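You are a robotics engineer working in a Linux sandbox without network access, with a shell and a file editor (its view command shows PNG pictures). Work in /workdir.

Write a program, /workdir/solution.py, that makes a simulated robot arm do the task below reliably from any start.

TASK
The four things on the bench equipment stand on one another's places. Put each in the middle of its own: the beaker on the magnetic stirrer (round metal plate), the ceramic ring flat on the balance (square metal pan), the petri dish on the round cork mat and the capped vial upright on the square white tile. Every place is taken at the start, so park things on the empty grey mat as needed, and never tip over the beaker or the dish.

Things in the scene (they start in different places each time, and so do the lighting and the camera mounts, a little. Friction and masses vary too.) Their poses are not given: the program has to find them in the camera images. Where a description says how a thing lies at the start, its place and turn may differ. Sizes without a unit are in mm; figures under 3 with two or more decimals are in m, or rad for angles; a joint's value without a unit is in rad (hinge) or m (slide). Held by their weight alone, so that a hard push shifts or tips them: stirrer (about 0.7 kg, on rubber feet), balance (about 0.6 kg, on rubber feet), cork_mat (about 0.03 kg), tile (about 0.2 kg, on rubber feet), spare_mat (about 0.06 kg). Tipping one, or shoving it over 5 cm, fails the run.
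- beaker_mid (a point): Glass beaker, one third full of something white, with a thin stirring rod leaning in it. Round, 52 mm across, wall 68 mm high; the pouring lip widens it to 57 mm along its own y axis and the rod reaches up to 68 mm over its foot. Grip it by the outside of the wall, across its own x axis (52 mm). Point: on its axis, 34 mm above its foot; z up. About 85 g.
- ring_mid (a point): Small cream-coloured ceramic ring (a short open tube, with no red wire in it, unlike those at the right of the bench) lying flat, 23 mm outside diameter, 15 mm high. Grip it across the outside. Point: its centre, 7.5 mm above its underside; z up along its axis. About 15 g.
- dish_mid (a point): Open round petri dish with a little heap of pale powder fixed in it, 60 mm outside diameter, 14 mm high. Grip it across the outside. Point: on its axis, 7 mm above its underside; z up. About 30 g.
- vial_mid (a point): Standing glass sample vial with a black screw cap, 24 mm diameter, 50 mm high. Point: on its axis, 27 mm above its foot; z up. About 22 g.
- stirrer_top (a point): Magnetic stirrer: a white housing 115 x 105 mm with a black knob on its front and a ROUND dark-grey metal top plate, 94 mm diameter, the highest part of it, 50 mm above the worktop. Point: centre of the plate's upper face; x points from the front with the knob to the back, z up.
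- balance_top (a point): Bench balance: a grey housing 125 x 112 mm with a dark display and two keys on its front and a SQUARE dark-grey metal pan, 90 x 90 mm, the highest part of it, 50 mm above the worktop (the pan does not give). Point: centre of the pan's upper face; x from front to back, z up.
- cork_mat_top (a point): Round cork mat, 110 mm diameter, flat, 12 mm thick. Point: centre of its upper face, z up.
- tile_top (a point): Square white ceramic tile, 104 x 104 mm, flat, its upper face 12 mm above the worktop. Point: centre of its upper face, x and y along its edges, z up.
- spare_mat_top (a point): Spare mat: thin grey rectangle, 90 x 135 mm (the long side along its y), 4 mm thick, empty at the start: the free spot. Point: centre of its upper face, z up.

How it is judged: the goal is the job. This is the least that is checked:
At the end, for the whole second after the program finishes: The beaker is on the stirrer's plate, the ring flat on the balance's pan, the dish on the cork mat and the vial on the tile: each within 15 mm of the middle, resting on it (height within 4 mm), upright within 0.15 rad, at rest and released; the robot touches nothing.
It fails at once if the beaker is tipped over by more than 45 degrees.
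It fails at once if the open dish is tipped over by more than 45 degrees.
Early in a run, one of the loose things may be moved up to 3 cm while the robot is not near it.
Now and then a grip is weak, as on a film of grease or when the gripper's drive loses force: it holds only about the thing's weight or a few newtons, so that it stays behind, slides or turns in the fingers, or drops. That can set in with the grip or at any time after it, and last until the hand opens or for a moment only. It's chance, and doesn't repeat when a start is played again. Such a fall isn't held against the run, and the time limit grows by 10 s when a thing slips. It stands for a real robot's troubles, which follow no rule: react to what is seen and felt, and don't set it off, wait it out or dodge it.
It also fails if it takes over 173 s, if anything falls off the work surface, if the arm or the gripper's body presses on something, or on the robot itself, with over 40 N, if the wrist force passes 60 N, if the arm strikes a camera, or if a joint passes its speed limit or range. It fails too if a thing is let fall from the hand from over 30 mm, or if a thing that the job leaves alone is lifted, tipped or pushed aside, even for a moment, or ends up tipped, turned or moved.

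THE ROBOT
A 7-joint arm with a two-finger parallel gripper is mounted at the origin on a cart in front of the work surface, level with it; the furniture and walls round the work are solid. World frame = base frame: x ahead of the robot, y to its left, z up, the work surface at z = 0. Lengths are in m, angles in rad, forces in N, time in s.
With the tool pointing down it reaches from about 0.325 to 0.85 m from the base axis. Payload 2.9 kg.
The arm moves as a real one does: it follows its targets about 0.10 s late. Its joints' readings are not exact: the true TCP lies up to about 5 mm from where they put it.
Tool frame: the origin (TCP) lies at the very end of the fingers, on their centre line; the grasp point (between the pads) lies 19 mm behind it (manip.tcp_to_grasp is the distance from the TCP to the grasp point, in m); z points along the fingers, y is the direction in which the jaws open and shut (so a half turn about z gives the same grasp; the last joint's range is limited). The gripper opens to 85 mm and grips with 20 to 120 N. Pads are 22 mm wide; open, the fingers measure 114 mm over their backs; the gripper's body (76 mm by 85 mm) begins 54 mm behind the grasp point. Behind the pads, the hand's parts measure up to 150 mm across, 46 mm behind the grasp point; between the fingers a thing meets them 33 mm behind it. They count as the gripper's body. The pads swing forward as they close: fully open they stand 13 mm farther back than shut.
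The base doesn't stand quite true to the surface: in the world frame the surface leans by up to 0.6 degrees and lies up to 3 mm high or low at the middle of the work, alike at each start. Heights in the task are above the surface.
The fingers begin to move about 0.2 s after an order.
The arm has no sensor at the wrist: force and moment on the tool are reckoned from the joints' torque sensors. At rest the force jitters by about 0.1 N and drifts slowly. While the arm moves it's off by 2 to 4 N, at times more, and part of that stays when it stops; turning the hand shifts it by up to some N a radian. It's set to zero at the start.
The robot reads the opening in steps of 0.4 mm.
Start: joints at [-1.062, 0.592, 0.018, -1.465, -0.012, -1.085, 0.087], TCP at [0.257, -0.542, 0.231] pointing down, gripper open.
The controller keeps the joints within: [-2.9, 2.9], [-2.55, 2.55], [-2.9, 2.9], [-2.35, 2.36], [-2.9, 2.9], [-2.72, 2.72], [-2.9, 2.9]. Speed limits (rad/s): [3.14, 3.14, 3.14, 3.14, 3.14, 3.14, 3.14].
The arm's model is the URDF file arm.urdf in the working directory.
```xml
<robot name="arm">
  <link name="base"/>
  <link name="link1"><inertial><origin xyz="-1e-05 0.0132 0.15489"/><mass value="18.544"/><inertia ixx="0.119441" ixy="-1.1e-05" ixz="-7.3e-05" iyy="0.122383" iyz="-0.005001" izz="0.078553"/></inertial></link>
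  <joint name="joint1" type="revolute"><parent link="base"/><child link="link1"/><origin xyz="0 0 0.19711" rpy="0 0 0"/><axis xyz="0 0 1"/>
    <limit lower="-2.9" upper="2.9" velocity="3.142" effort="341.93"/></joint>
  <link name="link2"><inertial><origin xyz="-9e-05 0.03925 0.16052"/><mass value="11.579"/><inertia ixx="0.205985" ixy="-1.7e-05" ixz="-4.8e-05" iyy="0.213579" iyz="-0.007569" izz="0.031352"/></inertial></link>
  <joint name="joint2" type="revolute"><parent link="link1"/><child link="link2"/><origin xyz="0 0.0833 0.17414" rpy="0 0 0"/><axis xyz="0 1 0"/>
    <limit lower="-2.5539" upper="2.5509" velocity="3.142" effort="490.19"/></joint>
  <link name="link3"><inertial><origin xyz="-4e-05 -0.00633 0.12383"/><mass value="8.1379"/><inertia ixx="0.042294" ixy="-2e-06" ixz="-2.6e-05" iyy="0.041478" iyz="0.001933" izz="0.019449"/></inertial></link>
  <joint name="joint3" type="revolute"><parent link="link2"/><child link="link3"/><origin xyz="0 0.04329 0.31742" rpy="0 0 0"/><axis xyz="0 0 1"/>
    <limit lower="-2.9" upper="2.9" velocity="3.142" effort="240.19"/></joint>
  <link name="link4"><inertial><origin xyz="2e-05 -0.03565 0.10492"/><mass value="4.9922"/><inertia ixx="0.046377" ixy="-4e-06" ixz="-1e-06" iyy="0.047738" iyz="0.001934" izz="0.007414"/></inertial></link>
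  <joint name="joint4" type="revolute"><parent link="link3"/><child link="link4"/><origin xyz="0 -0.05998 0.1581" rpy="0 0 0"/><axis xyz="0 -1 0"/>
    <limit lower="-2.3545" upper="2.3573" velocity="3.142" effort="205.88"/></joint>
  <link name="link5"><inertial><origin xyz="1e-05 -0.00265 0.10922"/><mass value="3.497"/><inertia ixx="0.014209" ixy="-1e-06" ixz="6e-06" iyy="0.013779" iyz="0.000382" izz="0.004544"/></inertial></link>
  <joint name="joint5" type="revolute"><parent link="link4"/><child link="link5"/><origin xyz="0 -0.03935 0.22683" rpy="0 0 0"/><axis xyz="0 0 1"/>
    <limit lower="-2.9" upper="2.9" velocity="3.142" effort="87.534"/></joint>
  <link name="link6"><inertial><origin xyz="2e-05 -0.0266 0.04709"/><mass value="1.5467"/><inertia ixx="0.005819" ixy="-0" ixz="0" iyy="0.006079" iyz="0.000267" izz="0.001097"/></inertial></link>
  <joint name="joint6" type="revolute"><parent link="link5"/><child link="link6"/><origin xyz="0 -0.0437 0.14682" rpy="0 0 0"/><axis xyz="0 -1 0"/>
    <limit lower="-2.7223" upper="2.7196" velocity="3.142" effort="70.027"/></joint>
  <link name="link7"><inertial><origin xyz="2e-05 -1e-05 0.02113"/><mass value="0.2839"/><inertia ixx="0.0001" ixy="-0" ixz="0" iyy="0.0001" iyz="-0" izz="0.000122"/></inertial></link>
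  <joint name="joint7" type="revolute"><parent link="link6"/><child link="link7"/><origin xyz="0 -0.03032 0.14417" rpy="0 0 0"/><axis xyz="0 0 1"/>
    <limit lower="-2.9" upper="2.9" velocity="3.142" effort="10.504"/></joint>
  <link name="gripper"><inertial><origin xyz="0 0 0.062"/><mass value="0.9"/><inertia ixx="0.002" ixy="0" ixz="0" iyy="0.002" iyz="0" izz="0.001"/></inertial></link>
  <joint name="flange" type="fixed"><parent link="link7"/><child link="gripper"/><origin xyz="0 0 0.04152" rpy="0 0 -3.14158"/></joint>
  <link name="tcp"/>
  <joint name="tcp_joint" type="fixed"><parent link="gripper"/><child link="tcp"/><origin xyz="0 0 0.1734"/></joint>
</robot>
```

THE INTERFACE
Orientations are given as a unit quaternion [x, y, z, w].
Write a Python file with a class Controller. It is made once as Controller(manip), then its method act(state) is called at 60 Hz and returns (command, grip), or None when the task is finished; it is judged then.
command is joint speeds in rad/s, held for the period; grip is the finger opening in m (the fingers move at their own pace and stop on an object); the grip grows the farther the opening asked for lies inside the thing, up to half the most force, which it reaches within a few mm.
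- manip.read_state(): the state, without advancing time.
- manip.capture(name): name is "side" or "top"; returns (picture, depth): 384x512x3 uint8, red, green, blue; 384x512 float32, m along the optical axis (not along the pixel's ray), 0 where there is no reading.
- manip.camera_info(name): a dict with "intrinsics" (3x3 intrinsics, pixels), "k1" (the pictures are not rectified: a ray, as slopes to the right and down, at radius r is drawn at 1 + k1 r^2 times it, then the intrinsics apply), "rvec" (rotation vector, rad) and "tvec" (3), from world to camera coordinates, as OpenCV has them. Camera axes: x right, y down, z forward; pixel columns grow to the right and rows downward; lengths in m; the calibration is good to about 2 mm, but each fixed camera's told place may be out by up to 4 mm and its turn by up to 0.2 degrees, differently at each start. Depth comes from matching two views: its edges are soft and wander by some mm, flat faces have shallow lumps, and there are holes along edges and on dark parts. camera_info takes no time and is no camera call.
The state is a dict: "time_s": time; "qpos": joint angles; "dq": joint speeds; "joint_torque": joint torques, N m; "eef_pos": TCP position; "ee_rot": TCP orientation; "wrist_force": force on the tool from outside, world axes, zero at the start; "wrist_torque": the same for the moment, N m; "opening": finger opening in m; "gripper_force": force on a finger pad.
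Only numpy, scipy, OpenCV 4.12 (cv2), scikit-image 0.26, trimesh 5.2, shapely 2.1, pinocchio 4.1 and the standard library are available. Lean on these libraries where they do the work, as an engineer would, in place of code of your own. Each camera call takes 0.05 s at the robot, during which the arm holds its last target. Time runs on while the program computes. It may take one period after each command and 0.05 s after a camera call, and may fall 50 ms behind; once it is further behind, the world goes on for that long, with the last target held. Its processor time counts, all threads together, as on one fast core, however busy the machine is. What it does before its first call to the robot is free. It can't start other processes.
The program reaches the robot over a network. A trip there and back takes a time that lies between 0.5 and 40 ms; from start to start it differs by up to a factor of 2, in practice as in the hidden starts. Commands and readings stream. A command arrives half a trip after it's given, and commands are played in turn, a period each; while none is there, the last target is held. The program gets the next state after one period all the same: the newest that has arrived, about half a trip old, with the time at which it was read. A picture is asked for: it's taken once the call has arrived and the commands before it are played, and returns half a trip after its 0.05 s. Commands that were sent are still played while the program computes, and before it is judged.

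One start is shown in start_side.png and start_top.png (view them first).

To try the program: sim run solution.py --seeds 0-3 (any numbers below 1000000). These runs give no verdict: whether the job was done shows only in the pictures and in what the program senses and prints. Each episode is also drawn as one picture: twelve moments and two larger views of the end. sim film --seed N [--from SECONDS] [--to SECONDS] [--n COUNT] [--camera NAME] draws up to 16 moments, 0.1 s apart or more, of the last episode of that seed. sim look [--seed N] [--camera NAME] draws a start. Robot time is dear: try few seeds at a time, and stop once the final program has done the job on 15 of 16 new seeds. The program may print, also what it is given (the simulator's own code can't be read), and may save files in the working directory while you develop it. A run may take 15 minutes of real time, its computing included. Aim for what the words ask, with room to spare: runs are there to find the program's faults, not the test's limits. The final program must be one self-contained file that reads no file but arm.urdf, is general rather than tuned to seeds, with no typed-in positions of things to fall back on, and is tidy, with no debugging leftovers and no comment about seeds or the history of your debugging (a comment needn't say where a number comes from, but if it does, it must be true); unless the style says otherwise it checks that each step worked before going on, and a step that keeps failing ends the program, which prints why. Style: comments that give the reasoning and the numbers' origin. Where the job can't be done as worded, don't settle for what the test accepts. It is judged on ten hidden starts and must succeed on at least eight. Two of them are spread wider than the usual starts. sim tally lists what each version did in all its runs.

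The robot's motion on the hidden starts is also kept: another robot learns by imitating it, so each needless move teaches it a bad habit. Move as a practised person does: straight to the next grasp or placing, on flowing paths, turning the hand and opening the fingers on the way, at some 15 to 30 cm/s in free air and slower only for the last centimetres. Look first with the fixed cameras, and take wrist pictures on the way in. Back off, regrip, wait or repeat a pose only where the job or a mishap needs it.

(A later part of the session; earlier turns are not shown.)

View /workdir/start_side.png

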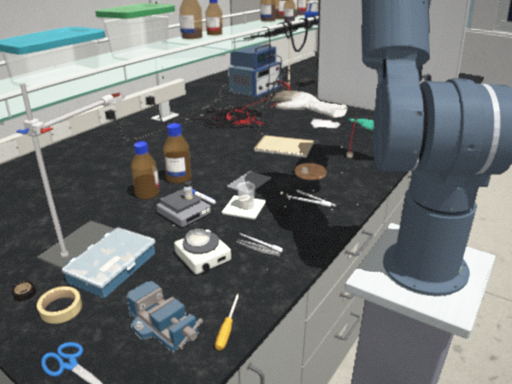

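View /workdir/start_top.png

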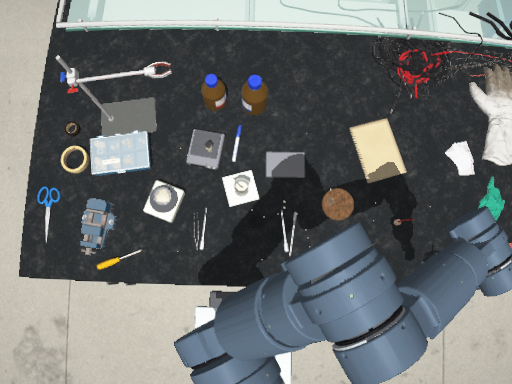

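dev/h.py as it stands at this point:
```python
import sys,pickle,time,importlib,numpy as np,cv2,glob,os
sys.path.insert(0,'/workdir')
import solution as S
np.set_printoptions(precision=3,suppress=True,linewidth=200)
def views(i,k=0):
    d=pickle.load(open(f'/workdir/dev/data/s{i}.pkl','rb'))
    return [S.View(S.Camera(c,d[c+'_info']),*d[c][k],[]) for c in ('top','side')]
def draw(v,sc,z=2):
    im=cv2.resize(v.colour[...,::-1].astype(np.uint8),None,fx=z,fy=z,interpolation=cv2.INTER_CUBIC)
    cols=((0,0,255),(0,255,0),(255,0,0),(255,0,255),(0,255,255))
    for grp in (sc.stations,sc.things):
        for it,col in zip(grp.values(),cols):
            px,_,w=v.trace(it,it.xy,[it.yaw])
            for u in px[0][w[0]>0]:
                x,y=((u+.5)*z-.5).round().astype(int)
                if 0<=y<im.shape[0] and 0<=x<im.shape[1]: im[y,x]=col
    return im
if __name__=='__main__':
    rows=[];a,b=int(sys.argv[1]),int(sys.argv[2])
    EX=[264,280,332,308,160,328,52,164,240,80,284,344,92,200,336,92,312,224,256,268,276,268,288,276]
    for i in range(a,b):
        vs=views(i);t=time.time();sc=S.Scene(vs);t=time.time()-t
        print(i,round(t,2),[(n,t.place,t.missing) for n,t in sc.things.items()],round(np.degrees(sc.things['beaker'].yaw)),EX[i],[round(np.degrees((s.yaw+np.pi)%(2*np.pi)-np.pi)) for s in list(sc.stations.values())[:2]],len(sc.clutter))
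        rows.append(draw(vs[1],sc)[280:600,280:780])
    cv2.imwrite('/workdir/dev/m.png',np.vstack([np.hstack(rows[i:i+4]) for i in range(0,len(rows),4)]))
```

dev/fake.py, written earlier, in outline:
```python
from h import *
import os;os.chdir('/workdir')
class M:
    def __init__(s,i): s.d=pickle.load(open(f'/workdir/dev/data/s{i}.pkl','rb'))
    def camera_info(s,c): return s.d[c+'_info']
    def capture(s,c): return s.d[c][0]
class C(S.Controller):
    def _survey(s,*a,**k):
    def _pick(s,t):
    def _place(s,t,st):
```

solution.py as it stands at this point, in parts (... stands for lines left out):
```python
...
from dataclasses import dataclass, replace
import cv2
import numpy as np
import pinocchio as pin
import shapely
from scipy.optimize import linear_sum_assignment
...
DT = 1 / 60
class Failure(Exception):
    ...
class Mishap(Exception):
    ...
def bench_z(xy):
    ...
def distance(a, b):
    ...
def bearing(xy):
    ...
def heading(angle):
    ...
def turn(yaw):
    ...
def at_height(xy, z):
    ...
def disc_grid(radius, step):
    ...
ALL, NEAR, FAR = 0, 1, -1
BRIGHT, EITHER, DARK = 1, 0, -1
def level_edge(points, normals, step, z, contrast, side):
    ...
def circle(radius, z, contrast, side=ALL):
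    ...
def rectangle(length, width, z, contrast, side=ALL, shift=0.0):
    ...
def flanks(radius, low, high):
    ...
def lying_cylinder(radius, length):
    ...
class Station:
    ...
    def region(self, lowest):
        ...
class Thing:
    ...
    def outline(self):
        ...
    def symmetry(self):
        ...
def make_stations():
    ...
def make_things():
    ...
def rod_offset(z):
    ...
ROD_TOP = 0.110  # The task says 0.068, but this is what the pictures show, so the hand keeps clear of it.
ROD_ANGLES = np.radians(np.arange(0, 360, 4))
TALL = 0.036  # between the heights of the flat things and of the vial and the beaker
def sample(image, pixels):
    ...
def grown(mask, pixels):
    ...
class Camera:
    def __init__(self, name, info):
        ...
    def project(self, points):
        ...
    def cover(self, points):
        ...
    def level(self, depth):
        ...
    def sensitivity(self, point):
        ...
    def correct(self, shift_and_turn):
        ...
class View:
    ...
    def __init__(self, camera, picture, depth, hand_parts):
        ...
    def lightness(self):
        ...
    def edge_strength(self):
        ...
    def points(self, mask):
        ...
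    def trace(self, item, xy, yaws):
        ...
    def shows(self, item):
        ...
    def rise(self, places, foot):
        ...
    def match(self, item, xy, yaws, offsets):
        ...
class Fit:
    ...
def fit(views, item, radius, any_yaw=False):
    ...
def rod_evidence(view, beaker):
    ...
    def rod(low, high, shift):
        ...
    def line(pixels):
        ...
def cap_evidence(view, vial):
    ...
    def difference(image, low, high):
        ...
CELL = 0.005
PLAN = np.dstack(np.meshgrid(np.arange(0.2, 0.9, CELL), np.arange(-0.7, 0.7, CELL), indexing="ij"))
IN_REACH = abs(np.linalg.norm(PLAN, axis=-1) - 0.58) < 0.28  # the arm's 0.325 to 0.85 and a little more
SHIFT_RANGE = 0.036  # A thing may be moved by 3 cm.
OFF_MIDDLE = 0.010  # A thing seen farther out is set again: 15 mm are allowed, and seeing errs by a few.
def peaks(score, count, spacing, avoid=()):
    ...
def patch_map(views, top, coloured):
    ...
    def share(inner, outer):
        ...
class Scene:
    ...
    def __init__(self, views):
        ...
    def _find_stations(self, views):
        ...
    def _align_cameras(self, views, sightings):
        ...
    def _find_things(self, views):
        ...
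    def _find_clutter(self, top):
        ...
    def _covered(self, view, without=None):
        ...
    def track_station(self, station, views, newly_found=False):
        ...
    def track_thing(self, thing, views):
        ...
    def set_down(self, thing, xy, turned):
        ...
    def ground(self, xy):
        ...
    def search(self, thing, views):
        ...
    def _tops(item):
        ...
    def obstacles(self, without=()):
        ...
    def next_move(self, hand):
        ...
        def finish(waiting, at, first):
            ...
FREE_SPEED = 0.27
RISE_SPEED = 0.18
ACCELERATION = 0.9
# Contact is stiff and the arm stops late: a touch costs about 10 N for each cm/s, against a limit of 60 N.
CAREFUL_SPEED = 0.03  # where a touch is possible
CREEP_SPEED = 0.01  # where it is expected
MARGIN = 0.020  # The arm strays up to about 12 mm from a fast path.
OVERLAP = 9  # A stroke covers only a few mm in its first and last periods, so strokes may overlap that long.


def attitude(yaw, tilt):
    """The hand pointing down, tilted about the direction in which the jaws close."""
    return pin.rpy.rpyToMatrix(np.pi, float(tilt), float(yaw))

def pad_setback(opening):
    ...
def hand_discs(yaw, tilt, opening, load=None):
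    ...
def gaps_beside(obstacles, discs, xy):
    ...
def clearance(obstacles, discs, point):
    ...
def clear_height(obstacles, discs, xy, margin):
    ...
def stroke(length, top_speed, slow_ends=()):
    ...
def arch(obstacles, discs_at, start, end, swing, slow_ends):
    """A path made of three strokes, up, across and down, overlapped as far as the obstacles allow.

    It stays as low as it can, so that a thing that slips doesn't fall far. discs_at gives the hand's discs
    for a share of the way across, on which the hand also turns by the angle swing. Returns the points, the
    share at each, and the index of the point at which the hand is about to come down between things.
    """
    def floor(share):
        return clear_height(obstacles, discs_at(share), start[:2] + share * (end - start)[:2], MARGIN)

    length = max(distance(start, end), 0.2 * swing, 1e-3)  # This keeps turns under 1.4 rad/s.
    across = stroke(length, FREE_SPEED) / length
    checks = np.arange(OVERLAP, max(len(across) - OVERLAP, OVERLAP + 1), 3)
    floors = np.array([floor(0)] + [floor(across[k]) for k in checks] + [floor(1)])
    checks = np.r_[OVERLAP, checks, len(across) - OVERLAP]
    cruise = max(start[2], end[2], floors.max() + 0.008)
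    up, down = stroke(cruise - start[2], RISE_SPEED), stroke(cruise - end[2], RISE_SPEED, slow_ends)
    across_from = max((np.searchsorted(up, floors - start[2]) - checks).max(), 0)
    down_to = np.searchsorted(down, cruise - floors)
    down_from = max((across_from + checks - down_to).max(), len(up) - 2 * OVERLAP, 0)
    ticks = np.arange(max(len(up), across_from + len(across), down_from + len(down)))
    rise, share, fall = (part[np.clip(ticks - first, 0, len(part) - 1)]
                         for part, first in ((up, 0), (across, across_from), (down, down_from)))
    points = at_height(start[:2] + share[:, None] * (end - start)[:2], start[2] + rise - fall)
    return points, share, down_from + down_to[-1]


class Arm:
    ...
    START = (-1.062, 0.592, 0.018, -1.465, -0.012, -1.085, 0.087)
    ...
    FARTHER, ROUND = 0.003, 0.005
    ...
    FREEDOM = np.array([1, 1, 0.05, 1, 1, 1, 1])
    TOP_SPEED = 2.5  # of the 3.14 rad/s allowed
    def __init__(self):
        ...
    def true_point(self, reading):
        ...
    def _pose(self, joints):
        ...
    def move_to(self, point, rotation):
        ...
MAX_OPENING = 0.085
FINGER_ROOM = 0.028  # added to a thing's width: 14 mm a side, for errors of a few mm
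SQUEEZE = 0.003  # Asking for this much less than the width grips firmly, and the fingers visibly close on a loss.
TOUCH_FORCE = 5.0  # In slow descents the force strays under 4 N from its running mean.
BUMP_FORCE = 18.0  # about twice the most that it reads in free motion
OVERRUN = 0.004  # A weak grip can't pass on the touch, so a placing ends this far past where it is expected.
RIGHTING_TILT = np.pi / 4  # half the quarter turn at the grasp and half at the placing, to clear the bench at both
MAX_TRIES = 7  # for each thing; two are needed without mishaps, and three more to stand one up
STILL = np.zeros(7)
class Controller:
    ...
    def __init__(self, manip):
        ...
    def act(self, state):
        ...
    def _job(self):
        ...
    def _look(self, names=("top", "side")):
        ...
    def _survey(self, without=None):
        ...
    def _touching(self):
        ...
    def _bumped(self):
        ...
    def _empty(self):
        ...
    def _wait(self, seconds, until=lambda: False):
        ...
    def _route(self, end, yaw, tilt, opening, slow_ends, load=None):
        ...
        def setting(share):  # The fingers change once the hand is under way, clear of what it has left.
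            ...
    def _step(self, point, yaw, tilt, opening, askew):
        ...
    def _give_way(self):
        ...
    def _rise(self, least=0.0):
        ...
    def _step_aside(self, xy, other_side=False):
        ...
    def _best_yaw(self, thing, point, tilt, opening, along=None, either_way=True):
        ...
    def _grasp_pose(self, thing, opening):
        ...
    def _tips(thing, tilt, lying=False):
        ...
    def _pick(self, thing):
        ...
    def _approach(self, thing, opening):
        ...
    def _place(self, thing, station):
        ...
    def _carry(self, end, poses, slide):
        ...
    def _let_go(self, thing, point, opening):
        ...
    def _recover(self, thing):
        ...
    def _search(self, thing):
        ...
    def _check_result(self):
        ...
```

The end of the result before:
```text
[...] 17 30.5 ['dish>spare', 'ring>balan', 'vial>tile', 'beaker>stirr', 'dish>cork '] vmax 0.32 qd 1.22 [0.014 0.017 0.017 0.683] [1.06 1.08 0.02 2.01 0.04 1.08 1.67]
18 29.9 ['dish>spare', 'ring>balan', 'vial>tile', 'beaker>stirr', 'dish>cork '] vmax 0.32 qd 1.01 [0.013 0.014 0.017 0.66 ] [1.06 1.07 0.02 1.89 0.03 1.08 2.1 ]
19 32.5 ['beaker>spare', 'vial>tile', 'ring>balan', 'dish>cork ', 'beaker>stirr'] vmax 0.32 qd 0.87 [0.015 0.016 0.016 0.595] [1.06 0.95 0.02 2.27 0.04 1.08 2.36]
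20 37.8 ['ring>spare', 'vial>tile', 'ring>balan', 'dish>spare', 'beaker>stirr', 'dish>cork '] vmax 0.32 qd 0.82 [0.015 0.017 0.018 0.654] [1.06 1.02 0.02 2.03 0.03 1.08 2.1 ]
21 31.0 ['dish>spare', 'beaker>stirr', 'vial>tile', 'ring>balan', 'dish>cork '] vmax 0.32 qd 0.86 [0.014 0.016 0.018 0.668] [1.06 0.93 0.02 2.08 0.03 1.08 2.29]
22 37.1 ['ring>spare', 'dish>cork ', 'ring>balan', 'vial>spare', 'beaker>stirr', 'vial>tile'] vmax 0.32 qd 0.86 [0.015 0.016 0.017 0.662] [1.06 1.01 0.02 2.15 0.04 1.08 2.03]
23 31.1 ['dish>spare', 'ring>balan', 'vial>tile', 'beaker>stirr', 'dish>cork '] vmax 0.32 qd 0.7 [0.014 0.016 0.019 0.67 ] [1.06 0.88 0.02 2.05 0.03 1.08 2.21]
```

```bash
cd /workdir/dev && cat > reach.py <<'E'
from h import *
os.chdir('/workdir')
for z in (0,0.05,0.1,0.15,0.22):
    a=S.Arm();p0=a.point.copy();R=S.attitude(0,0);R0=a.rotation
    import pinocchio as pin
    w=pin.log3(R0.T@R)
    for s in np.linspace(0,1,300): a.move_to(p0+s*(np.array([.5,0,z])-p0),R0@pin.exp3(w*s))
    for r in np.arange(.5,.2,-.002):
        a.move_to(np.array([r,0,z]),R)
        if abs(a.joints[3])>2.32:break
    r0=r
    for r in np.arange(r,1,.002):
        try:a.move_to(np.array([r,0,z]),R)
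        except S.Failure:break
    print(z,round(r0,3),round(r,3))
mins=[]
for i in range(24):
    sc=S.Scene(views(i));print(i,{n[:4]:(tuple(s.xy.round(2).tolist()),round(float(np.hypot(*s.xy)),3)) for n,s in sc.stations.items()})
E
python3 reach.py
```

```text
0 0.366 0.864
0.05 0.36 0.862
0.1 0.35 0.86
0.15 0.332 0.854
0.22 0.292 0.838
0 {'stir': ((0.66, 0.14), 0.672), 'bala': ((0.45, 0.03), 0.454), 'cork': ((0.44, 0.31), 0.538), 'tile': ((0.64, -0.1), 0.645), 'spar': ((0.55, -0.29), 0.619)}
1 {'stir': ((0.52, 0.28), 0.591), 'bala': ((0.51, 0.03), 0.514), 'cork': ((0.42, -0.34), 0.544), 'tile': ((0.62, -0.21), 0.654), 'spar': ((0.66, 0.22), 0.699)}
2 {'stir': ((0.69, -0.12), 0.705), 'bala': ((0.67, 0.16), 0.69), 'cork': ((0.51, -0.01), 0.507), 'tile': ((0.54, -0.3), 0.618), 'spar': ((0.5, 0.3), 0.586)}
3 {'stir': ((0.55, 0.05), 0.551), 'bala': ((0.44, 0.28), 0.521), 'cork': ((0.45, -0.39), 0.589), 'tile': ((0.7, 0.12), 0.714), 'spar': ((0.64, -0.1), 0.65)}
4 {'stir': ((0.69, -0.15), 0.705), 'bala': ((0.63, 0.17), 0.653), 'cork': ((0.48, 0.03), 0.482), 'tile': ((0.45, 0.29), 0.538), 'spar': ((0.57, -0.29), 0.636)}
5 {'stir': ((0.49, -0.3), 0.572), 'bala': ((0.66, -0.17), 0.683), 'cork': ((0.47, 0.31), 0.559), 'tile': ((0.64, 0.17), 0.662), 'spar': ((0.51, -0.01), 0.51)}
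6 {'stir': ((0.38, -0.39), 0.543), 'bala': ((0.66, -0.08), 0.662), 'cork': ((0.64, 0.23), 0.681), 'tile': ((0.58, 0.09), 0.584), 'spar': ((0.34, 0.29), 0.447)}
7 {'stir': ((0.53, 0.27), 0.595), 'bala': ((0.44, 0.01), 0.437), 'cork': ((0.57, 0.11), 0.579), 'tile': ((0.51, -0.25), 0.568), 'spar': ((0.67, -0.1), 0.678)}
8 {'stir': ((0.46, -0.3), 0.551), 'bala': ((0.47, 0.3), 0.558), 'cork': ((0.63, 0.15), 0.642), 'tile': ((0.43, 0.01), 0.431), 'spar': ((0.6, -0.13), 0.609)}
9 {'stir': ((0.49, 0.32), 0.587), 'bala': ((0.68, -0.09), 0.683), 'cork': ((0.5, 0.01), 0.498), 'tile': ((0.68, 0.13), 0.693), 'spar': ((0.34, -0.39), 0.522)}
10 {'stir': ((0.45, 0.02), 0.452), 'bala': ((0.66, 0.15), 0.681), 'cork': ((0.46, 0.32), 0.563), 'tile': ((0.45, -0.3), 0.539), 'spar': ((0.6, -0.16), 0.623)}
11 {'stir': ((0.65, -0.21), 0.685), 'bala': ((0.53, 0.01), 0.528), 'cork': ((0.35, -0.32), 0.471), 'tile': ((0.69, 0.03), 0.694), 'spar': ((0.44, 0.33), 0.552)}
12 {'stir': ((0.48, 0.31), 0.575), 'bala': ((0.7, 0.2), 0.723), 'cork': ((0.46, -0.03), 0.457), 'tile': ((0.68, -0.15), 0.701), 'spar': ((0.35, -0.34), 0.483)}
13 {'stir': ((0.52, -0.31), 0.608), 'bala': ((0.69, -0.13), 0.705), 'cork': ((0.6, 0.14), 0.617), 'tile': ((0.56, -0.01), 0.56), 'spar': ((0.48, 0.29), 0.565)}
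14 {'stir': ((0.44, 0.02), 0.436), 'bala': ((0.43, -0.26), 0.5), 'cork': ((0.53, 0.25), 0.59), 'tile': ((0.58, 0.06), 0.585), 'spar': ((0.65, -0.17), 0.668)}
15 {'stir': ((0.47, 0.29), 0.553), 'bala': ((0.45, -0.31), 0.552), 'cork': ((0.44, 0.05), 0.438), 'tile': ((0.63, 0.2), 0.659), 'spar': ((0.67, -0.22), 0.706)}
16 {'stir': ((0.48, 0.28), 0.558), 'bala': ((0.49, -0.31), 0.579), 'cork': ((0.68, 0.16), 0.699), 'tile': ((0.48, 0.02), 0.484), 'spar': ((0.6, -0.14), 0.619)}
17 {'stir': ((0.55, 0.25), 0.602), 'bala': ((0.45, -0.4), 0.606), 'cork': ((0.47, 0.03), 0.472), 'tile': ((0.64, -0.1), 0.644), 'spar': ((0.7, 0.14), 0.712)}
18 {'stir': ((0.58, 0.11), 0.589), 'bala': ((0.51, -0.27), 0.577), 'cork': ((0.7, -0.12), 0.711), 'tile': ((0.48, 0.32), 0.58), 'spar': ((0.57, -0.1), 0.575)}
19 {'stir': ((0.37, -0.34), 0.503), 'bala': ((0.37, 0.26), 0.454), 'cork': ((0.55, 0.2), 0.582), 'tile': ((0.44, 0.03), 0.444), 'spar': ((0.65, -0.14), 0.666)}
20 {'stir': ((0.45, 0.26), 0.516), 'bala': ((0.64, 0.1), 0.648), 'cork': ((0.49, 0.04), 0.495), 'tile': ((0.67, -0.13), 0.682), 'spar': ((0.44, -0.31), 0.538)}
21 {'stir': ((0.45, 0.05), 0.45), 'bala': ((0.64, 0.17), 0.665), 'cork': ((0.49, 0.36), 0.61), 'tile': ((0.6, -0.02), 0.602), 'spar': ((0.53, -0.29), 0.601)}
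22 {'stir': ((0.49, 0.34), 0.595), 'bala': ((0.68, 0.22), 0.712), 'cork': ((0.4, -0.36), 0.542), 'tile': ((0.42, -0.01), 0.422), 'spar': ((0.64, -0.14), 0.657)}
23 {'stir': ((0.46, -0.03), 0.462), 'bala': ((0.59, -0.18), 0.617), 'cork': ((0.42, -0.28), 0.503), 'tile': ((0.59, 0.14), 0.602), 'spar': ((0.44, 0.33), 0.544)}
```

```bash
cd /workdir && python3 - <<'E'
s=open('solution.py').read()
s=s.replace('''    def floor(share):
        return clear_height(obstacles, discs_at(share), start[:2] + share * (end - start)[:2], MARGIN)

''','''    def plan(share):
        return start[:2] + share * (end - start)[:2] + 4 * share * (1 - share) * bow

    def floor(share):
        return clear_height(obstacles, discs_at(share), plan(share), MARGIN)

    middle = (start + end)[:2] / 2
    nearest = min(INNER_RADIUS, np.hypot(*start[:2]), np.hypot(*end[:2]))
    bow = max(nearest - np.hypot(*middle), 0) * heading(bearing(middle))
''')
s=s.replace("points = at_height(start[:2] + share[:, None] * (end - start)[:2], start[2] + rise - fall)\n    return points, share, down_from + down_to[-1]","return at_height(plan(share[:, None]), start[2] + rise - fall), share, down_from + down_to[-1]")
s=s.replace('''OVERLAP = 9 ''','''INNER_RADIUS = 0.39  # Paths bow out to this, as near the bench the elbow folds to its limit at about 0.36.
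OVERLAP = 9 ''')
open('solution.py','w').write(s)
E
cd dev && python3 fake.py 6 11 12 19 9
cat > right.py <<'E'
# dry run: a vial or ring lies somewhere at the start
from fake import *
rng=np.random.default_rng(int(sys.argv[1]));init=S.Scene.__init__
for n in range(int(sys.argv[2])):
    i=int(rng.integers(24));name=rng.choice(['vial','ring']);info={}
    def I(s,v):
        init(s,v);t=s.things[name];sts=list(s.stations.values())
        while 1:
            a,b=rng.choice(5,2,replace=False);xy=sts[a].xy+rng.uniform()*(sts[b].xy-sts[a].xy)+rng.normal(0,.02,2)
            f,p=s.ground(xy)
            if all(s.ground(xy+o)[0]==f for o in S.disc_grid(.024,.012)) and all(S.distance(xy,o.xy)>.055 for o in s.things.values() if o is not t) and np.hypot(*xy)>.38:break
        t.xy,t.foot,t.place,t.lying,t.yaw=xy,f,p,True,rng.uniform(0,2*np.pi);info.update(xy=xy,p=p,rel=round(np.degrees((t.yaw-S.bearing(xy))%(2*np.pi))))
    S.Scene.__init__=I
    c,P,V,Q,T=run(i)
    print(i,info,round(len(P)/60,1),[m for m in c.mv if name in m],'qd',np.abs(V).max().round(2),abs(Q).max(0).round(2))
E
python3 right.py 0 40
```

```text
6 41.4 ['dish>spare', 'ring>balan', 'dish>cork ', 'beaker>spare', 'vial>tile', 'beaker>stirr'] vmax 0.32 qd 1.51 [0.014 0.015 0.015 0.582] [1.06 1.02 0.02 2.23 0.04 1.08 1.97]
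11 40.6 ['vial>spare', 'beaker>stirr', 'vial>tile', 'dish>spare', 'ring>balan', 'dish>cork '] vmax 0.32 qd 1.06 [0.016 0.016 0.017 0.587] [1.06 1.02 0.02 2.26 0.05 1.11 1.88]
12 42.4 ['beaker>spare', 'vial>tile', 'beaker>stirr', 'dish>spare', 'ring>balan', 'dish>cork '] vmax 0.32 qd 0.91 [0.016 0.016 0.017 0.533] [1.06 1.03 0.02 2.15 0.04 1.11 2.21]
19 32.5 ['beaker>spare', 'vial>tile', 'ring>balan', 'dish>cork ', 'beaker>stirr'] vmax 0.32 qd 0.87 [0.013 0.015 0.015 0.522] [1.06 0.95 0.02 2.23 0.04 1.08 2.36]
9 33.6 ['ring>spare', 'dish>cork ', 'beaker>stirr', 'vial>tile', 'ring>balan'] vmax 0.32 qd 1.05 [0.014 0.016 0.016 0.572] [1.06 1.02 0.02 2.14 0.03 1.08 2.37]
20 {'xy': array([ 0.462, -0.279]), 'p': 'spare mat', 'rel': 94} 33.5 ['ring(L)[-45]>balan'] qd 1.84 [1.06 1.05 0.02 2.03 1.08 1.08 2.82]
0 {'xy': array([ 0.637, -0.013]), 'p': None, 'rel': 0} 40.6 ['vial(L)>tile', 'vial(L)[-45]>tile'] qd 2.5 [1.06 1.44 0.59 2.06 1.28 1.6  2.12]
16 {'xy': array([ 0.466, -0.201]), 'p': None, 'rel': 72} 38.1 ['ring(L)>balan', 'ring(L)[45]>balan'] qd 1.75 [1.06 1.06 0.03 2.01 0.83 1.5  2.38]
13 {'xy': array([0.684, 0.013]), 'p': None, 'rel': 121} 29.6 ['ring(L)>balan', 'ring(L)[-45]>balan'] qd 1.57 [1.06 1.22 0.02 1.74 0.78 1.45 2.38]
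Giving up: the arm can't reach there.
18 {'xy': array([ 0.629, -0.213]), 'p': None, 'rel': 37} 28.2 ['vial(L)>tile', 'vial(L)'] qd 2.5 [1.06 1.07 0.02 2.13 1.23 1.14 2.38]
Giving up: the arm can't reach there.
3 {'xy': array([ 0.658, -0.131]), 'p': 'spare mat', 'rel': 238} 9.9 ['ring(L)'] qd 2.5 [1.06 0.9  0.03 2.1  0.38 1.08 1.81]
4 {'xy': array([ 0.541, -0.043]), 'p': None, 'rel': 287} 34.4 ['ring(L)[45]>balan'] qd 1.5 [1.06 1.16 0.02 1.98 0.78 1.37 2.5 ]
Giving up: the arm can't reach there.
11 {'xy': array([0.455, 0.185]), 'p': None, 'rel': 310} 15.5 ['vial(L)>tile', 'vial(L)'] qd 2.5 [1.06 1.03 0.04 1.96 0.45 1.1  1.65]
19 {'xy': array([ 0.634, -0.132]), 'p': 'spare mat', 'rel': 285} 25.8 ['ring(L)[45]>balan'] qd 1.82 [1.06 1.29 0.02 2.18 0.63 1.53 2.84]
14 {'xy': array([ 0.522, -0.035]), 'p': None, 'rel': 50} 32.4 ['vial(L)>tile', 'vial(L)[45]>tile'] qd 1.52 [1.06 1.1  0.03 2.12 0.86 1.28 2.4 ]
Giving up: the arm can't reach there.
0 {'xy': array([0.522, 0.1  ]), 'p': None, 'rel': 268} 12.8 ['ring(L)>balan', 'ring(L)'] qd 2.5 [1.06 0.94 0.02 2.32 0.8  1.08 1.71]
Giving up: the arm can't reach there.
9 {'xy': array([ 0.575, -0.022]), 'p': None, 'rel': 295} 25.4 ['vial(L)>tile', 'vial(L)'] qd 2.5 [1.06 1.03 0.04 2.01 0.45 1.08 2.37]
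23 {'xy': array([ 0.568, -0.061]), 'p': None, 'rel': 149} 29.1 ['vial(L)>tile', 'vial(L)[-45]>tile'] qd 1.36 [1.06 1.12 0.02 2.02 0.85 1.3  2.65]
Giving up: the arm can't reach there.
3 {'xy': array([ 0.422, -0.388]), 'p': 'cork mat', 'rel': 110} 0.8 ['ring(L)'] qd 2.5 [1.06 0.59 0.02 2.   0.52 1.08 1.17]
8 {'xy': array([0.436, 0.03 ]), 'p': 'tile', 'rel': 166} 36.0 ['ring(L)>spare', 'ring(L)[-45]>balan'] qd 1.77 [1.06 1.15 0.03 2.13 0.75 1.46 2.37]
17 {'xy': array([ 0.605, -0.179]), 'p': None, 'rel': 199} 33.8 ['ring(L)>balan', 'ring(L)[-45]>balan'] qd 1.25 [1.11 1.07 0.03 2.01 0.82 1.29 2.33]
16 {'xy': array([ 0.603, -0.022]), 'p': None, 'rel': 358} 37.2 ['ring(L)>balan', 'ring(L)[45]>balan'] qd 1.75 [1.06 1.05 0.03 2.01 0.83 1.24 2.38]
13 {'xy': array([ 0.598, -0.186]), 'p': None, 'rel': 234} 29.4 ['ring(L)>balan', 'ring(L)[-45]>balan'] qd 1.57 [1.06 1.22 0.03 1.74 0.79 1.44 2.14]
18 {'xy': array([ 0.56 , -0.138]), 'p': 'spare mat', 'rel': 12} 32.0 ['ring(L)>balan', 'ring(L)[45]>balan'] qd 1.64 [1.06 1.07 0.03 1.85 0.83 1.27 2.39]
1 {'xy': array([ 0.616, -0.118]), 'p': None, 'rel': 92} 25.4 ['vial(L)[-45]>tile'] qd 1.33 [1.06 1.25 0.02 1.98 0.87 1.52 2.61]
Giving up: the arm can't reach there.
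18 {'xy': array([ 0.476, -0.004]), 'p': None, 'rel': 1} 27.1 ['vial(L)>tile', 'vial(L)'] qd 2.5 [1.06 1.07 0.02 2.13 1.23 1.14 2.38]
10 {'xy': array([ 0.489, -0.077]), 'p': None, 'rel': 190} 40.2 ['ring(L)>balan', 'ring(L)[45]>balan'] qd 1.67 [1.06 1.38 0.03 2.1  0.79 1.9  2.19]
12 {'xy': array([0.583, 0.09 ]), 'p': None, 'rel': 35} 42.2 ['ring(L)>balan', 'ring(L)[45]>balan'] qd 1.25 [1.06 1.25 0.03 2.16 0.78 1.46 2.15]
11 {'xy': array([ 0.605, -0.075]), 'p': None, 'rel': 300} 39.2 ['vial(L)>tile', 'vial(L)[45]>tile'] qd 1.66 [1.06 1.25 0.02 2.26 0.8  1.37 2.44]
17 {'xy': array([ 0.623, -0.093]), 'p': 'tile', 'rel': 77} 32.1 ['ring(L)[45]>balan'] qd 1.56 [1.06 1.3  0.02 2.01 0.66 1.71 2.4 ]
14 {'xy': array([ 0.545, -0.096]), 'p': None, 'rel': 217} 29.2 ['ring(L)>balan', 'ring(L)[-45]>balan'] qd 1.78 [1.06 0.96 0.03 2.12 0.86 1.17 2.52]
15 {'xy': array([0.53 , 0.106]), 'p': None, 'rel': 112} 34.0 ['ring(L)[-45]>balan'] qd 1.88 [1.06 1.14 0.02 2.14 1.42 1.52 2.87]
3 {'xy': array([ 0.623, -0.065]), 'p': 'spare mat', 'rel': 45} 40.4 ['vial(L)>tile', 'vial(L)[45]>tile'] qd 1.67 [1.06 1.29 0.03 2.06 0.8  1.44 2.14]
Giving up: the arm can't reach there.
0 {'xy': array([ 0.533, -0.187]), 'p': None, 'rel': 264} 12.7 ['ring(L)>balan', 'ring(L)'] qd 2.5 [1.06 0.94 0.02 2.32 0.8  1.08 1.77]
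19 {'xy': array([0.563, 0.182]), 'p': 'cork mat', 'rel': 98} 34.5 ['ring(L)[-45]>balan'] qd 1.25 [1.06 1.06 0.02 2.13 1.   1.08 2.72]
Giving up: the arm can't reach there.
12 {'xy': array([0.705, 0.109]), 'p': None, 'rel': 249} 8.5 ['ring(L)'] qd 2.5 [1.06 1.02 0.02 2.21 1.07 1.08 1.57]
Giving up: the arm can't reach there.
19 {'xy': array([0.567, 0.191]), 'p': 'cork mat', 'rel': 301} 20.6 ['ring(L)[45]>balan'] qd 2.33 [1.19 1.3  0.02 2.32 1.26 1.65 2.87]
8 {'xy': array([0.452, 0.17 ]), 'p': None, 'rel': 187} 39.8 ['ring(L)>balan', 'ring(L)[45]>balan'] qd 1.64 [1.06 1.02 0.03 2.13 0.84 1.45 2.42]
Giving up: the arm can't reach there.
12 {'xy': array([ 0.613, -0.087]), 'p': None, 'rel': 78} 14.9 ['ring(L)>balan', 'ring(L)'] qd 2.5 [1.06 1.5  0.02 2.06 0.12 2.05 1.86]
Giving up: the arm can't reach there.
8 {'xy': array([ 0.428, -0.223]), 'p': None, 'rel': 121} 8.5 ['ring(L)'] qd 2.5 [1.06 0.74 0.02 2.32 0.88 1.08 2.21]
12 {'xy': array([0.475, 0.063]), 'p': None, 'rel': 200} 40.8 ['vial(L)>tile', 'vial(L)[-45]>tile'] qd 1.66 [1.06 1.26 0.03 2.1  0.8  1.38 2.21]
14 {'xy': array([ 0.469, -0.16 ]), 'p': None, 'rel': 243} 29.4 ['ring(L)>balan', 'ring(L)[-45]>balan'] qd 1.76 [1.06 0.96 0.03 2.12 0.86 1.17 2.52]
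15 {'xy': array([ 0.61 , -0.105]), 'p': None, 'rel': 230} 40.3 ['vial(L)>tile', 'vial(L)[45]>tile'] qd 1.81 [1.06 1.19 0.02 2.12 0.81 1.32 2.52]
Giving up: the arm can't reach there.
21 {'xy': array([0.572, 0.28 ]), 'p': None, 'rel': 289} 25.9 ['vial(L)>tile', 'vial(L)'] qd 2.5 [1.06 0.95 0.02 2.09 1.2  1.08 1.88]
23 {'xy': array([0.495, 0.176]), 'p': None, 'rel': 78} 30.9 ['vial(L)>tile', 'vial(L)[45]>tile'] qd 1.63 [1.06 1.15 0.03 2.02 0.86 1.51 2.37]
```

```bash
cd /workdir/dev && cat > reach2.py <<'E'
from h import *
os.chdir('/workdir')
import pinocchio as pin
def att(yaw,lean): return pin.exp3(np.array([-lean[1],lean[0],0]))@S.attitude(yaw,0)
for r in (.39,.42,.5,.6,.7,.75):
  print('r',r)
  for z in (0.01,.13):
   for sign in (1,-1):
    o=[]
    for phi in range(0,181,15):
        a=S.Arm();p0=a.point.copy();R0=a.rotation;yaw=np.radians(phi)-(0 if sign>0 else np.pi);R=S.attitude(0,0);w=pin.log3(R0.T@R)
        for s in np.linspace(0,1,120): a.move_to(p0+s*(np.array([.55,0,z])-p0),R0@pin.exp3(w*s))
        m=9
        try:
            for s in np.linspace(0,1,150):
                a.move_to(np.array([.55+s*(r-.55),0,z]),att(yaw*s,s*np.pi/4*S.heading(np.radians(phi))));m=min(m,abs(a.joints[5]))
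            q=a.joints;o.append(f'{q[6]:5.2f}/{q[3]:4.1f}/{m:3.1f}')
        except S.Failure:o.append('      x       ')
    print(z,f'{sign:2d}',' '.join(o))
E
python3 reach2.py
```

```text
r 0.39
0.01  1  0.05/-1.4/0.5 -0.03/-1.5/0.5 -0.11/-1.5/0.5 -0.16/-1.7/0.5 -0.18/-1.8/0.5 -0.14/-2.0/0.5 -0.01/-2.1/0.5       x              x              x              x              x              x       
0.01 -1  2.87/-1.4/0.5  2.87/-1.5/0.5  2.87/-1.5/0.5  2.87/-1.6/0.5  2.87/-1.8/0.5  2.87/-2.0/0.5  2.87/-2.1/0.5  2.87/-2.3/0.3       x              x              x              x              x       
0.13  1  0.06/-1.4/0.8 -0.05/-1.5/0.8 -0.14/-1.6/0.8 -0.22/-1.7/0.8 -0.27/-1.8/0.8 -0.29/-2.0/0.8 -0.25/-2.2/0.7       x              x              x              x              x              x       
0.13 -1  2.87/-1.4/0.8  2.87/-1.5/0.8  2.87/-1.6/0.8  2.87/-1.7/0.8  2.87/-1.8/0.8  2.85/-2.0/0.8  2.87/-2.2/0.7       x              x              x              x              x              x       
r 0.42
0.01  1  0.06/-1.3/0.5 -0.04/-1.3/0.5 -0.13/-1.4/0.5 -0.19/-1.6/0.5 -0.22/-1.7/0.5 -0.19/-1.9/0.5 -0.08/-2.1/0.5  0.13/-2.3/0.4       x              x              x              x              x       
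0.01 -1  2.87/-1.3/0.5  2.87/-1.3/0.5  2.87/-1.4/0.5  2.87/-1.6/0.5  2.87/-1.7/0.5  2.87/-1.9/0.5  2.87/-2.1/0.5  2.87/-2.3/0.4       x              x              x              x              x       
0.13  1  0.06/-1.3/0.8 -0.06/-1.4/0.8 -0.16/-1.5/0.8 -0.25/-1.6/0.8 -0.31/-1.7/0.8 -0.33/-1.9/0.8 -0.30/-2.1/0.7 -0.21/-2.3/0.6       x              x              x              x              x       
0.13 -1  2.87/-1.3/0.8  2.87/-1.4/0.8  2.87/-1.5/0.8  2.87/-1.6/0.8  2.83/-1.7/0.8  2.81/-1.9/0.8  2.83/-2.1/0.7  2.87/-2.3/0.6       x              x              x              x              x       
r 0.5
0.01  1  0.06/-0.9/0.5 -0.08/-1.0/0.5 -0.19/-1.1/0.5 -0.28/-1.3/0.5 -0.33/-1.4/0.5 -0.33/-1.6/0.5 -0.26/-1.9/0.5 -0.09/-2.1/0.4  0.13/-2.3/0.3       x              x              x              x       
0.01 -1  2.87/-0.9/0.5  2.87/-1.0/0.5  2.87/-1.1/0.5  2.86/-1.3/0.5  2.81/-1.4/0.5  2.81/-1.6/0.5  2.87/-1.9/0.5  2.87/-2.1/0.4  2.87/-2.3/0.3       x              x              x              x       
0.13  1  0.06/-1.0/0.8 -0.09/-1.0/0.8 -0.22/-1.1/0.8 -0.33/-1.3/0.8 -0.40/-1.5/0.8 -0.45/-1.7/0.8 -0.44/-1.9/0.8 -0.37/-2.1/0.7 -0.22/-2.3/0.5       x              x              x              x       
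0.13 -1  2.87/-1.0/0.8  2.87/-1.0/0.8  2.87/-1.1/0.8  2.81/-1.3/0.8  2.73/-1.5/0.8  2.69/-1.7/0.8  2.70/-1.9/0.8  2.77/-2.1/0.7  2.87/-2.3/0.5       x              x              x              x       
r 0.6
0.01  1  0.06/-0.1/0.5 -0.15/-0.1/0.5 -0.30/-0.5/0.5 -0.41/-0.8/0.5 -0.48/-1.0/0.5 -0.51/-1.3/0.5 -0.48/-1.6/0.5 -0.36/-1.8/0.5 -0.16/-2.0/0.4  0.02/-2.2/0.2  0.09/-2.3/0.1 -2.83/-2.1/0.0 -2.87/-2.3/0.0
0.01 -1  2.87/-0.1/0.5  2.87/-0.1/0.5  2.84/-0.5/0.5  2.73/-0.8/0.5  2.65/-1.0/0.5  2.63/-1.3/0.5  2.66/-1.5/0.5  2.78/-1.8/0.5  2.87/-2.0/0.3  2.87/-2.2/0.2  2.87/-2.3/0.1  0.29/-2.1/0.0  0.08/-2.3/0.0
0.13  1  0.07/-0.1/0.8 -0.16/-0.3/0.8 -0.33/-0.5/0.8 -0.46/-0.8/0.8 -0.55/-1.1/0.8 -0.60/-1.3/0.8 -0.62/-1.6/0.8 -0.57/-1.8/0.7 -0.46/-2.1/0.6 -0.28/-2.2/0.4       x              x        -2.87/-2.3/0.0
0.13 -1  2.87/-0.1/0.8  2.87/-0.3/0.8  2.81/-0.5/0.8  2.68/-0.8/0.8  2.59/-1.1/0.8  2.54/-1.3/0.8  2.52/-1.6/0.8  2.57/-1.8/0.7  2.68/-2.1/0.6  2.86/-2.2/0.4       x              x         0.07/-2.3/0.0
r 0.7
0.01  1       x              x              x              x        -0.75/-0.2/0.5 -0.73/-0.8/0.5 -0.71/-1.2/0.5 -0.63/-1.5/0.5 -0.46/-1.7/0.4 -0.25/-1.9/0.3 -0.10/-2.0/0.2 -2.87/-1.9/0.0 -2.87/-2.0/0.0
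0.01 -1       x              x              x              x         2.34/-0.2/0.5  2.41/-0.8/0.5  2.43/-1.2/0.5  2.51/-1.5/0.5  2.68/-1.7/0.4  2.87/-1.9/0.3  2.87/-2.0/0.2  0.17/-1.9/0.0  0.06/-2.0/0.0
0.13  1       x              x              x              x        -0.82/-0.2/0.8 -0.80/-0.8/0.8 -0.81/-1.2/0.8 -0.79/-1.5/0.8 -0.71/-1.8/0.6 -0.54/-2.0/0.5 -0.35/-2.1/0.3 -0.13/-2.1/0.1 -2.87/-2.0/0.0
0.13 -1       x              x              x              x         2.30/-0.2/0.8  2.34/-0.8/0.8  2.33/-1.2/0.8  2.35/-1.5/0.8  2.43/-1.8/0.6  2.60/-2.0/0.5  2.80/-2.1/0.3  2.87/-2.1/0.1  0.06/-2.0/0.0
r 0.75
0.01  1       x              x              x              x              x        -0.94/-0.2/0.5 -0.84/-0.9/0.5 -0.77/-1.3/0.5 -0.62/-1.6/0.4 -0.41/-1.8/0.3 -0.21/-1.9/0.2       x        -2.87/-1.9/0.0
0.01 -1       x              x              x              x              x         2.20/-0.2/0.5  2.30/-0.9/0.5  2.37/-1.3/0.5  2.52/-1.6/0.4  2.74/-1.8/0.3  2.87/-1.9/0.2  0.12/-1.7/0.0  0.05/-1.9/0.0
0.13  1       x              x              x              x              x        -0.98/-0.3/0.8 -0.93/-0.9/0.8 -0.91/-1.3/0.8 -0.84/-1.6/0.7 -0.69/-1.8/0.5 -0.48/-2.0/0.3 -0.21/-2.0/0.1 -2.87/-1.9/0.0
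0.13 -1       x              x              x              x              x         2.16/-0.3/0.8  2.21/-0.9/0.8  2.23/-1.3/0.8  2.30/-1.6/0.7  2.45/-1.8/0.5  2.67/-2.0/0.3  2.87/-2.0/0.1  0.06/-1.9/0.0
```

```bash
cd /workdir/dev && cat > reach2.py <<'E'
from h import *
os.chdir('/workdir')
import pinocchio as pin
S.Arm.FREEDOM=np.array([1,1,0.,1,1,1,1])
def att(yaw,lean): return pin.exp3(np.array([-lean[1],lean[0],0]))@S.attitude(yaw,0)
for k in (-.9,-.6,.6,.9):
 for r in (.40,.5,.6,.73):
  for z in (0.01,):
   for sign in (1,-1):
    o=[]
    for phi in (45,60,75,90,105,120,135):
        a=S.Arm();p0=a.point.copy();R0=a.rotation;yaw=np.radians(phi)-(0 if sign>0 else np.pi);R=S.attitude(0,0);w=pin.log3(R0.T@R)
        for s in np.linspace(0,1,120): a.move_to(p0+s*(np.array([.55,0,z])-p0),R0@pin.exp3(w*s))
        m=9
        try:
            for s in np.linspace(0,1,150):
                lean=s*np.pi/4*S.heading(np.radians(phi));a.joints[2]=k*lean[1]
                a.move_to(np.array([.55+s*(r-.55),0,z]),att(yaw*s,lean));m=min(m,abs(a.joints[5]))
            q=a.joints;pin.forwardKinematics(a.model,a.data,q);o.append(f'{q[6]:5.2f}/{q[3]:4.1f}/{m:3.1f}/{a.data.oMi[4].translation[2]:.2f}')
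        except S.Failure:o.append('      x            ')
    print(k,r,f'{sign:2d}',' '.join(o))
E
python3 reach2.py
```

```text
-0.9 0.4  1 -0.59/-1.4/0.5/0.52 -0.78/-1.5/0.5/0.50 -0.94/-1.6/0.5/0.49 -1.08/-1.8/0.5/0.48 -1.13/-1.9/0.2/0.48       x                   x            
-0.9 0.4 -1  2.55/-1.4/0.5/0.52  2.36/-1.5/0.5/0.50  2.20/-1.6/0.5/0.49  2.06/-1.8/0.5/0.48  2.01/-1.9/0.2/0.48       x                   x            
-0.9 0.5  1 -0.60/-1.1/0.5/0.47 -0.79/-1.2/0.5/0.47 -0.95/-1.3/0.5/0.47 -1.07/-1.5/0.5/0.47 -1.08/-1.8/0.4/0.49  0.30/-2.1/0.1/0.57       x            
-0.9 0.5 -1  2.54/-1.1/0.5/0.47  2.35/-1.2/0.5/0.47  2.19/-1.3/0.5/0.47  2.07/-1.5/0.5/0.47  2.06/-1.8/0.4/0.49       x                   x            
-0.9 0.6  1 -0.61/-0.6/0.5/0.39 -0.80/-0.8/0.5/0.41 -0.97/-1.0/0.5/0.43 -1.09/-1.2/0.5/0.45 -1.13/-1.5/0.5/0.47 -0.51/-1.8/0.2/0.53       x            
-0.9 0.6 -1  2.53/-0.6/0.5/0.39  2.34/-0.8/0.5/0.41  2.18/-1.0/0.5/0.43  2.05/-1.2/0.5/0.45  2.01/-1.5/0.5/0.47  2.63/-1.8/0.2/0.53       x            
-0.9 0.73  1       x                   x             -0.99/-0.3/0.5/0.34 -1.14/-0.7/0.5/0.39 -1.23/-1.1/0.5/0.43 -1.14/-1.4/0.4/0.48 -0.13/-1.7/0.2/0.56
-0.9 0.73 -1       x                   x              2.15/-0.3/0.5/0.34  2.00/-0.7/0.5/0.39  1.91/-1.1/0.5/0.43  2.00/-1.4/0.4/0.48  2.87/-1.7/0.2/0.56
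-0.6 0.4  1 -0.45/-1.5/0.5/0.55 -0.58/-1.6/0.5/0.55 -0.66/-1.7/0.5/0.55 -0.65/-1.9/0.4/0.55 -0.24/-2.2/0.3/0.57       x                   x            
-0.6 0.4 -1  2.69/-1.5/0.5/0.55  2.56/-1.6/0.5/0.55  2.48/-1.7/0.5/0.55  2.50/-1.9/0.4/0.55  2.87/-2.2/0.3/0.57       x                   x            
-0.6 0.5  1 -0.50/-1.1/0.5/0.50 -0.64/-1.3/0.5/0.51 -0.73/-1.4/0.5/0.52 -0.75/-1.6/0.5/0.54 -0.52/-1.9/0.4/0.56  0.20/-2.2/0.2/0.61       x            
-0.6 0.5 -1  2.64/-1.1/0.5/0.50  2.50/-1.3/0.5/0.51  2.41/-1.4/0.5/0.52  2.40/-1.6/0.5/0.54  2.62/-1.9/0.4/0.56  2.87/-2.2/0.2/0.61       x            
-0.6 0.6  1 -0.55/-0.6/0.5/0.41 -0.70/-0.9/0.5/0.45 -0.82/-1.1/0.5/0.47 -0.87/-1.3/0.5/0.50 -0.77/-1.6/0.5/0.54 -0.23/-1.9/0.3/0.58       x            
-0.6 0.6 -1  2.59/-0.6/0.5/0.41  2.44/-0.9/0.5/0.45  2.32/-1.1/0.5/0.47  2.27/-1.3/0.5/0.50  2.37/-1.6/0.5/0.54  2.87/-1.9/0.3/0.58       x            
-0.6 0.73  1       x                   x             -0.95/-0.3/0.5/0.35 -1.03/-0.8/0.5/0.43 -1.04/-1.2/0.5/0.48 -0.82/-1.5/0.4/0.53 -0.23/-1.8/0.2/0.59
-0.6 0.73 -1       x                   x              2.19/-0.3/0.5/0.35  2.11/-0.8/0.5/0.43  2.10/-1.2/0.5/0.48  2.32/-1.5/0.4/0.53  2.87/-1.8/0.2/0.59
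0.6 0.4  1  0.05/-1.7/0.5/0.61  0.08/-1.9/0.5/0.62  0.13/-2.1/0.5/0.63  0.19/-2.3/0.5/0.64       x                   x                   x            
0.6 0.4 -1  2.87/-1.7/0.5/0.61  2.87/-1.9/0.5/0.62  2.87/-2.1/0.5/0.63  2.87/-2.3/0.5/0.64       x                   x                   x            
0.6 0.5  1 -0.09/-1.4/0.5/0.56 -0.09/-1.6/0.5/0.58 -0.07/-1.8/0.5/0.60 -0.04/-2.0/0.5/0.62  0.02/-2.2/0.4/0.63       x                   x            
0.6 0.5 -1  2.87/-1.4/0.5/0.56  2.87/-1.6/0.5/0.58  2.87/-1.8/0.5/0.60  2.87/-2.0/0.5/0.62  2.87/-2.2/0.4/0.63       x                   x            
0.6 0.6  1 -0.27/-0.9/0.5/0.47 -0.29/-1.2/0.5/0.51 -0.28/-1.5/0.5/0.55 -0.27/-1.7/0.5/0.58 -0.23/-1.9/0.5/0.60 -0.17/-2.1/0.4/0.62 -0.10/-2.3/0.3/0.63
0.6 0.6 -1  2.87/-0.9/0.5/0.47  2.86/-1.2/0.5/0.51  2.86/-1.5/0.5/0.55  2.87/-1.7/0.5/0.58  2.87/-1.9/0.5/0.60  2.87/-2.1/0.4/0.62  2.87/-2.3/0.3/0.63
0.6 0.73  1       x                   x             -0.67/-0.7/0.5/0.43 -0.60/-1.2/0.5/0.50 -0.56/-1.5/0.5/0.55 -0.51/-1.7/0.5/0.58 -0.43/-1.9/0.3/0.60
0.6 0.73 -1       x                   x              2.47/-0.7/0.5/0.43  2.54/-1.2/0.5/0.50  2.58/-1.5/0.5/0.55  2.64/-1.7/0.5/0.58  2.71/-1.9/0.3/0.60
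0.9 0.4  1  0.16/-1.8/0.5/0.60  0.20/-2.0/0.5/0.61  0.24/-2.2/0.5/0.61  0.27/-2.3/0.5/0.62       x                   x                   x            
0.9 0.4 -1  2.87/-1.8/0.5/0.60  2.87/-2.0/0.5/0.61  2.87/-2.2/0.5/0.61  2.87/-2.3/0.5/0.62       x                   x                   x            
0.9 0.5  1  0.01/-1.5/0.5/0.56  0.02/-1.7/0.5/0.57  0.03/-1.9/0.5/0.58  0.04/-2.1/0.5/0.59  0.06/-2.3/0.4/0.61       x                   x            
0.9 0.5 -1  2.87/-1.5/0.5/0.56  2.87/-1.7/0.5/0.57  2.87/-1.9/0.5/0.58  2.87/-2.1/0.5/0.59  2.87/-2.3/0.4/0.61       x                   x            
0.9 0.6  1 -0.19/-1.0/0.5/0.48 -0.19/-1.3/0.5/0.51 -0.19/-1.5/0.5/0.54 -0.19/-1.8/0.5/0.56 -0.19/-2.0/0.5/0.58 -0.18/-2.2/0.4/0.60 -0.16/-2.3/0.3/0.61
0.9 0.6 -1  2.87/-1.0/0.5/0.48  2.87/-1.3/0.5/0.51  2.87/-1.5/0.5/0.54  2.87/-1.8/0.5/0.56  2.87/-2.0/0.5/0.58  2.87/-2.2/0.4/0.60  2.87/-2.3/0.3/0.61
0.9 0.73  1       x                   x             -0.60/-0.9/0.5/0.43 -0.54/-1.3/0.5/0.48 -0.52/-1.6/0.5/0.53 -0.51/-1.8/0.5/0.56 -0.47/-2.0/0.4/0.59
0.9 0.73 -1       x                   x              2.54/-0.9/0.5/0.43  2.60/-1.3/0.5/0.48  2.62/-1.6/0.5/0.53  2.64/-1.8/0.5/0.56  2.67/-2.0/0.4/0.59
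```

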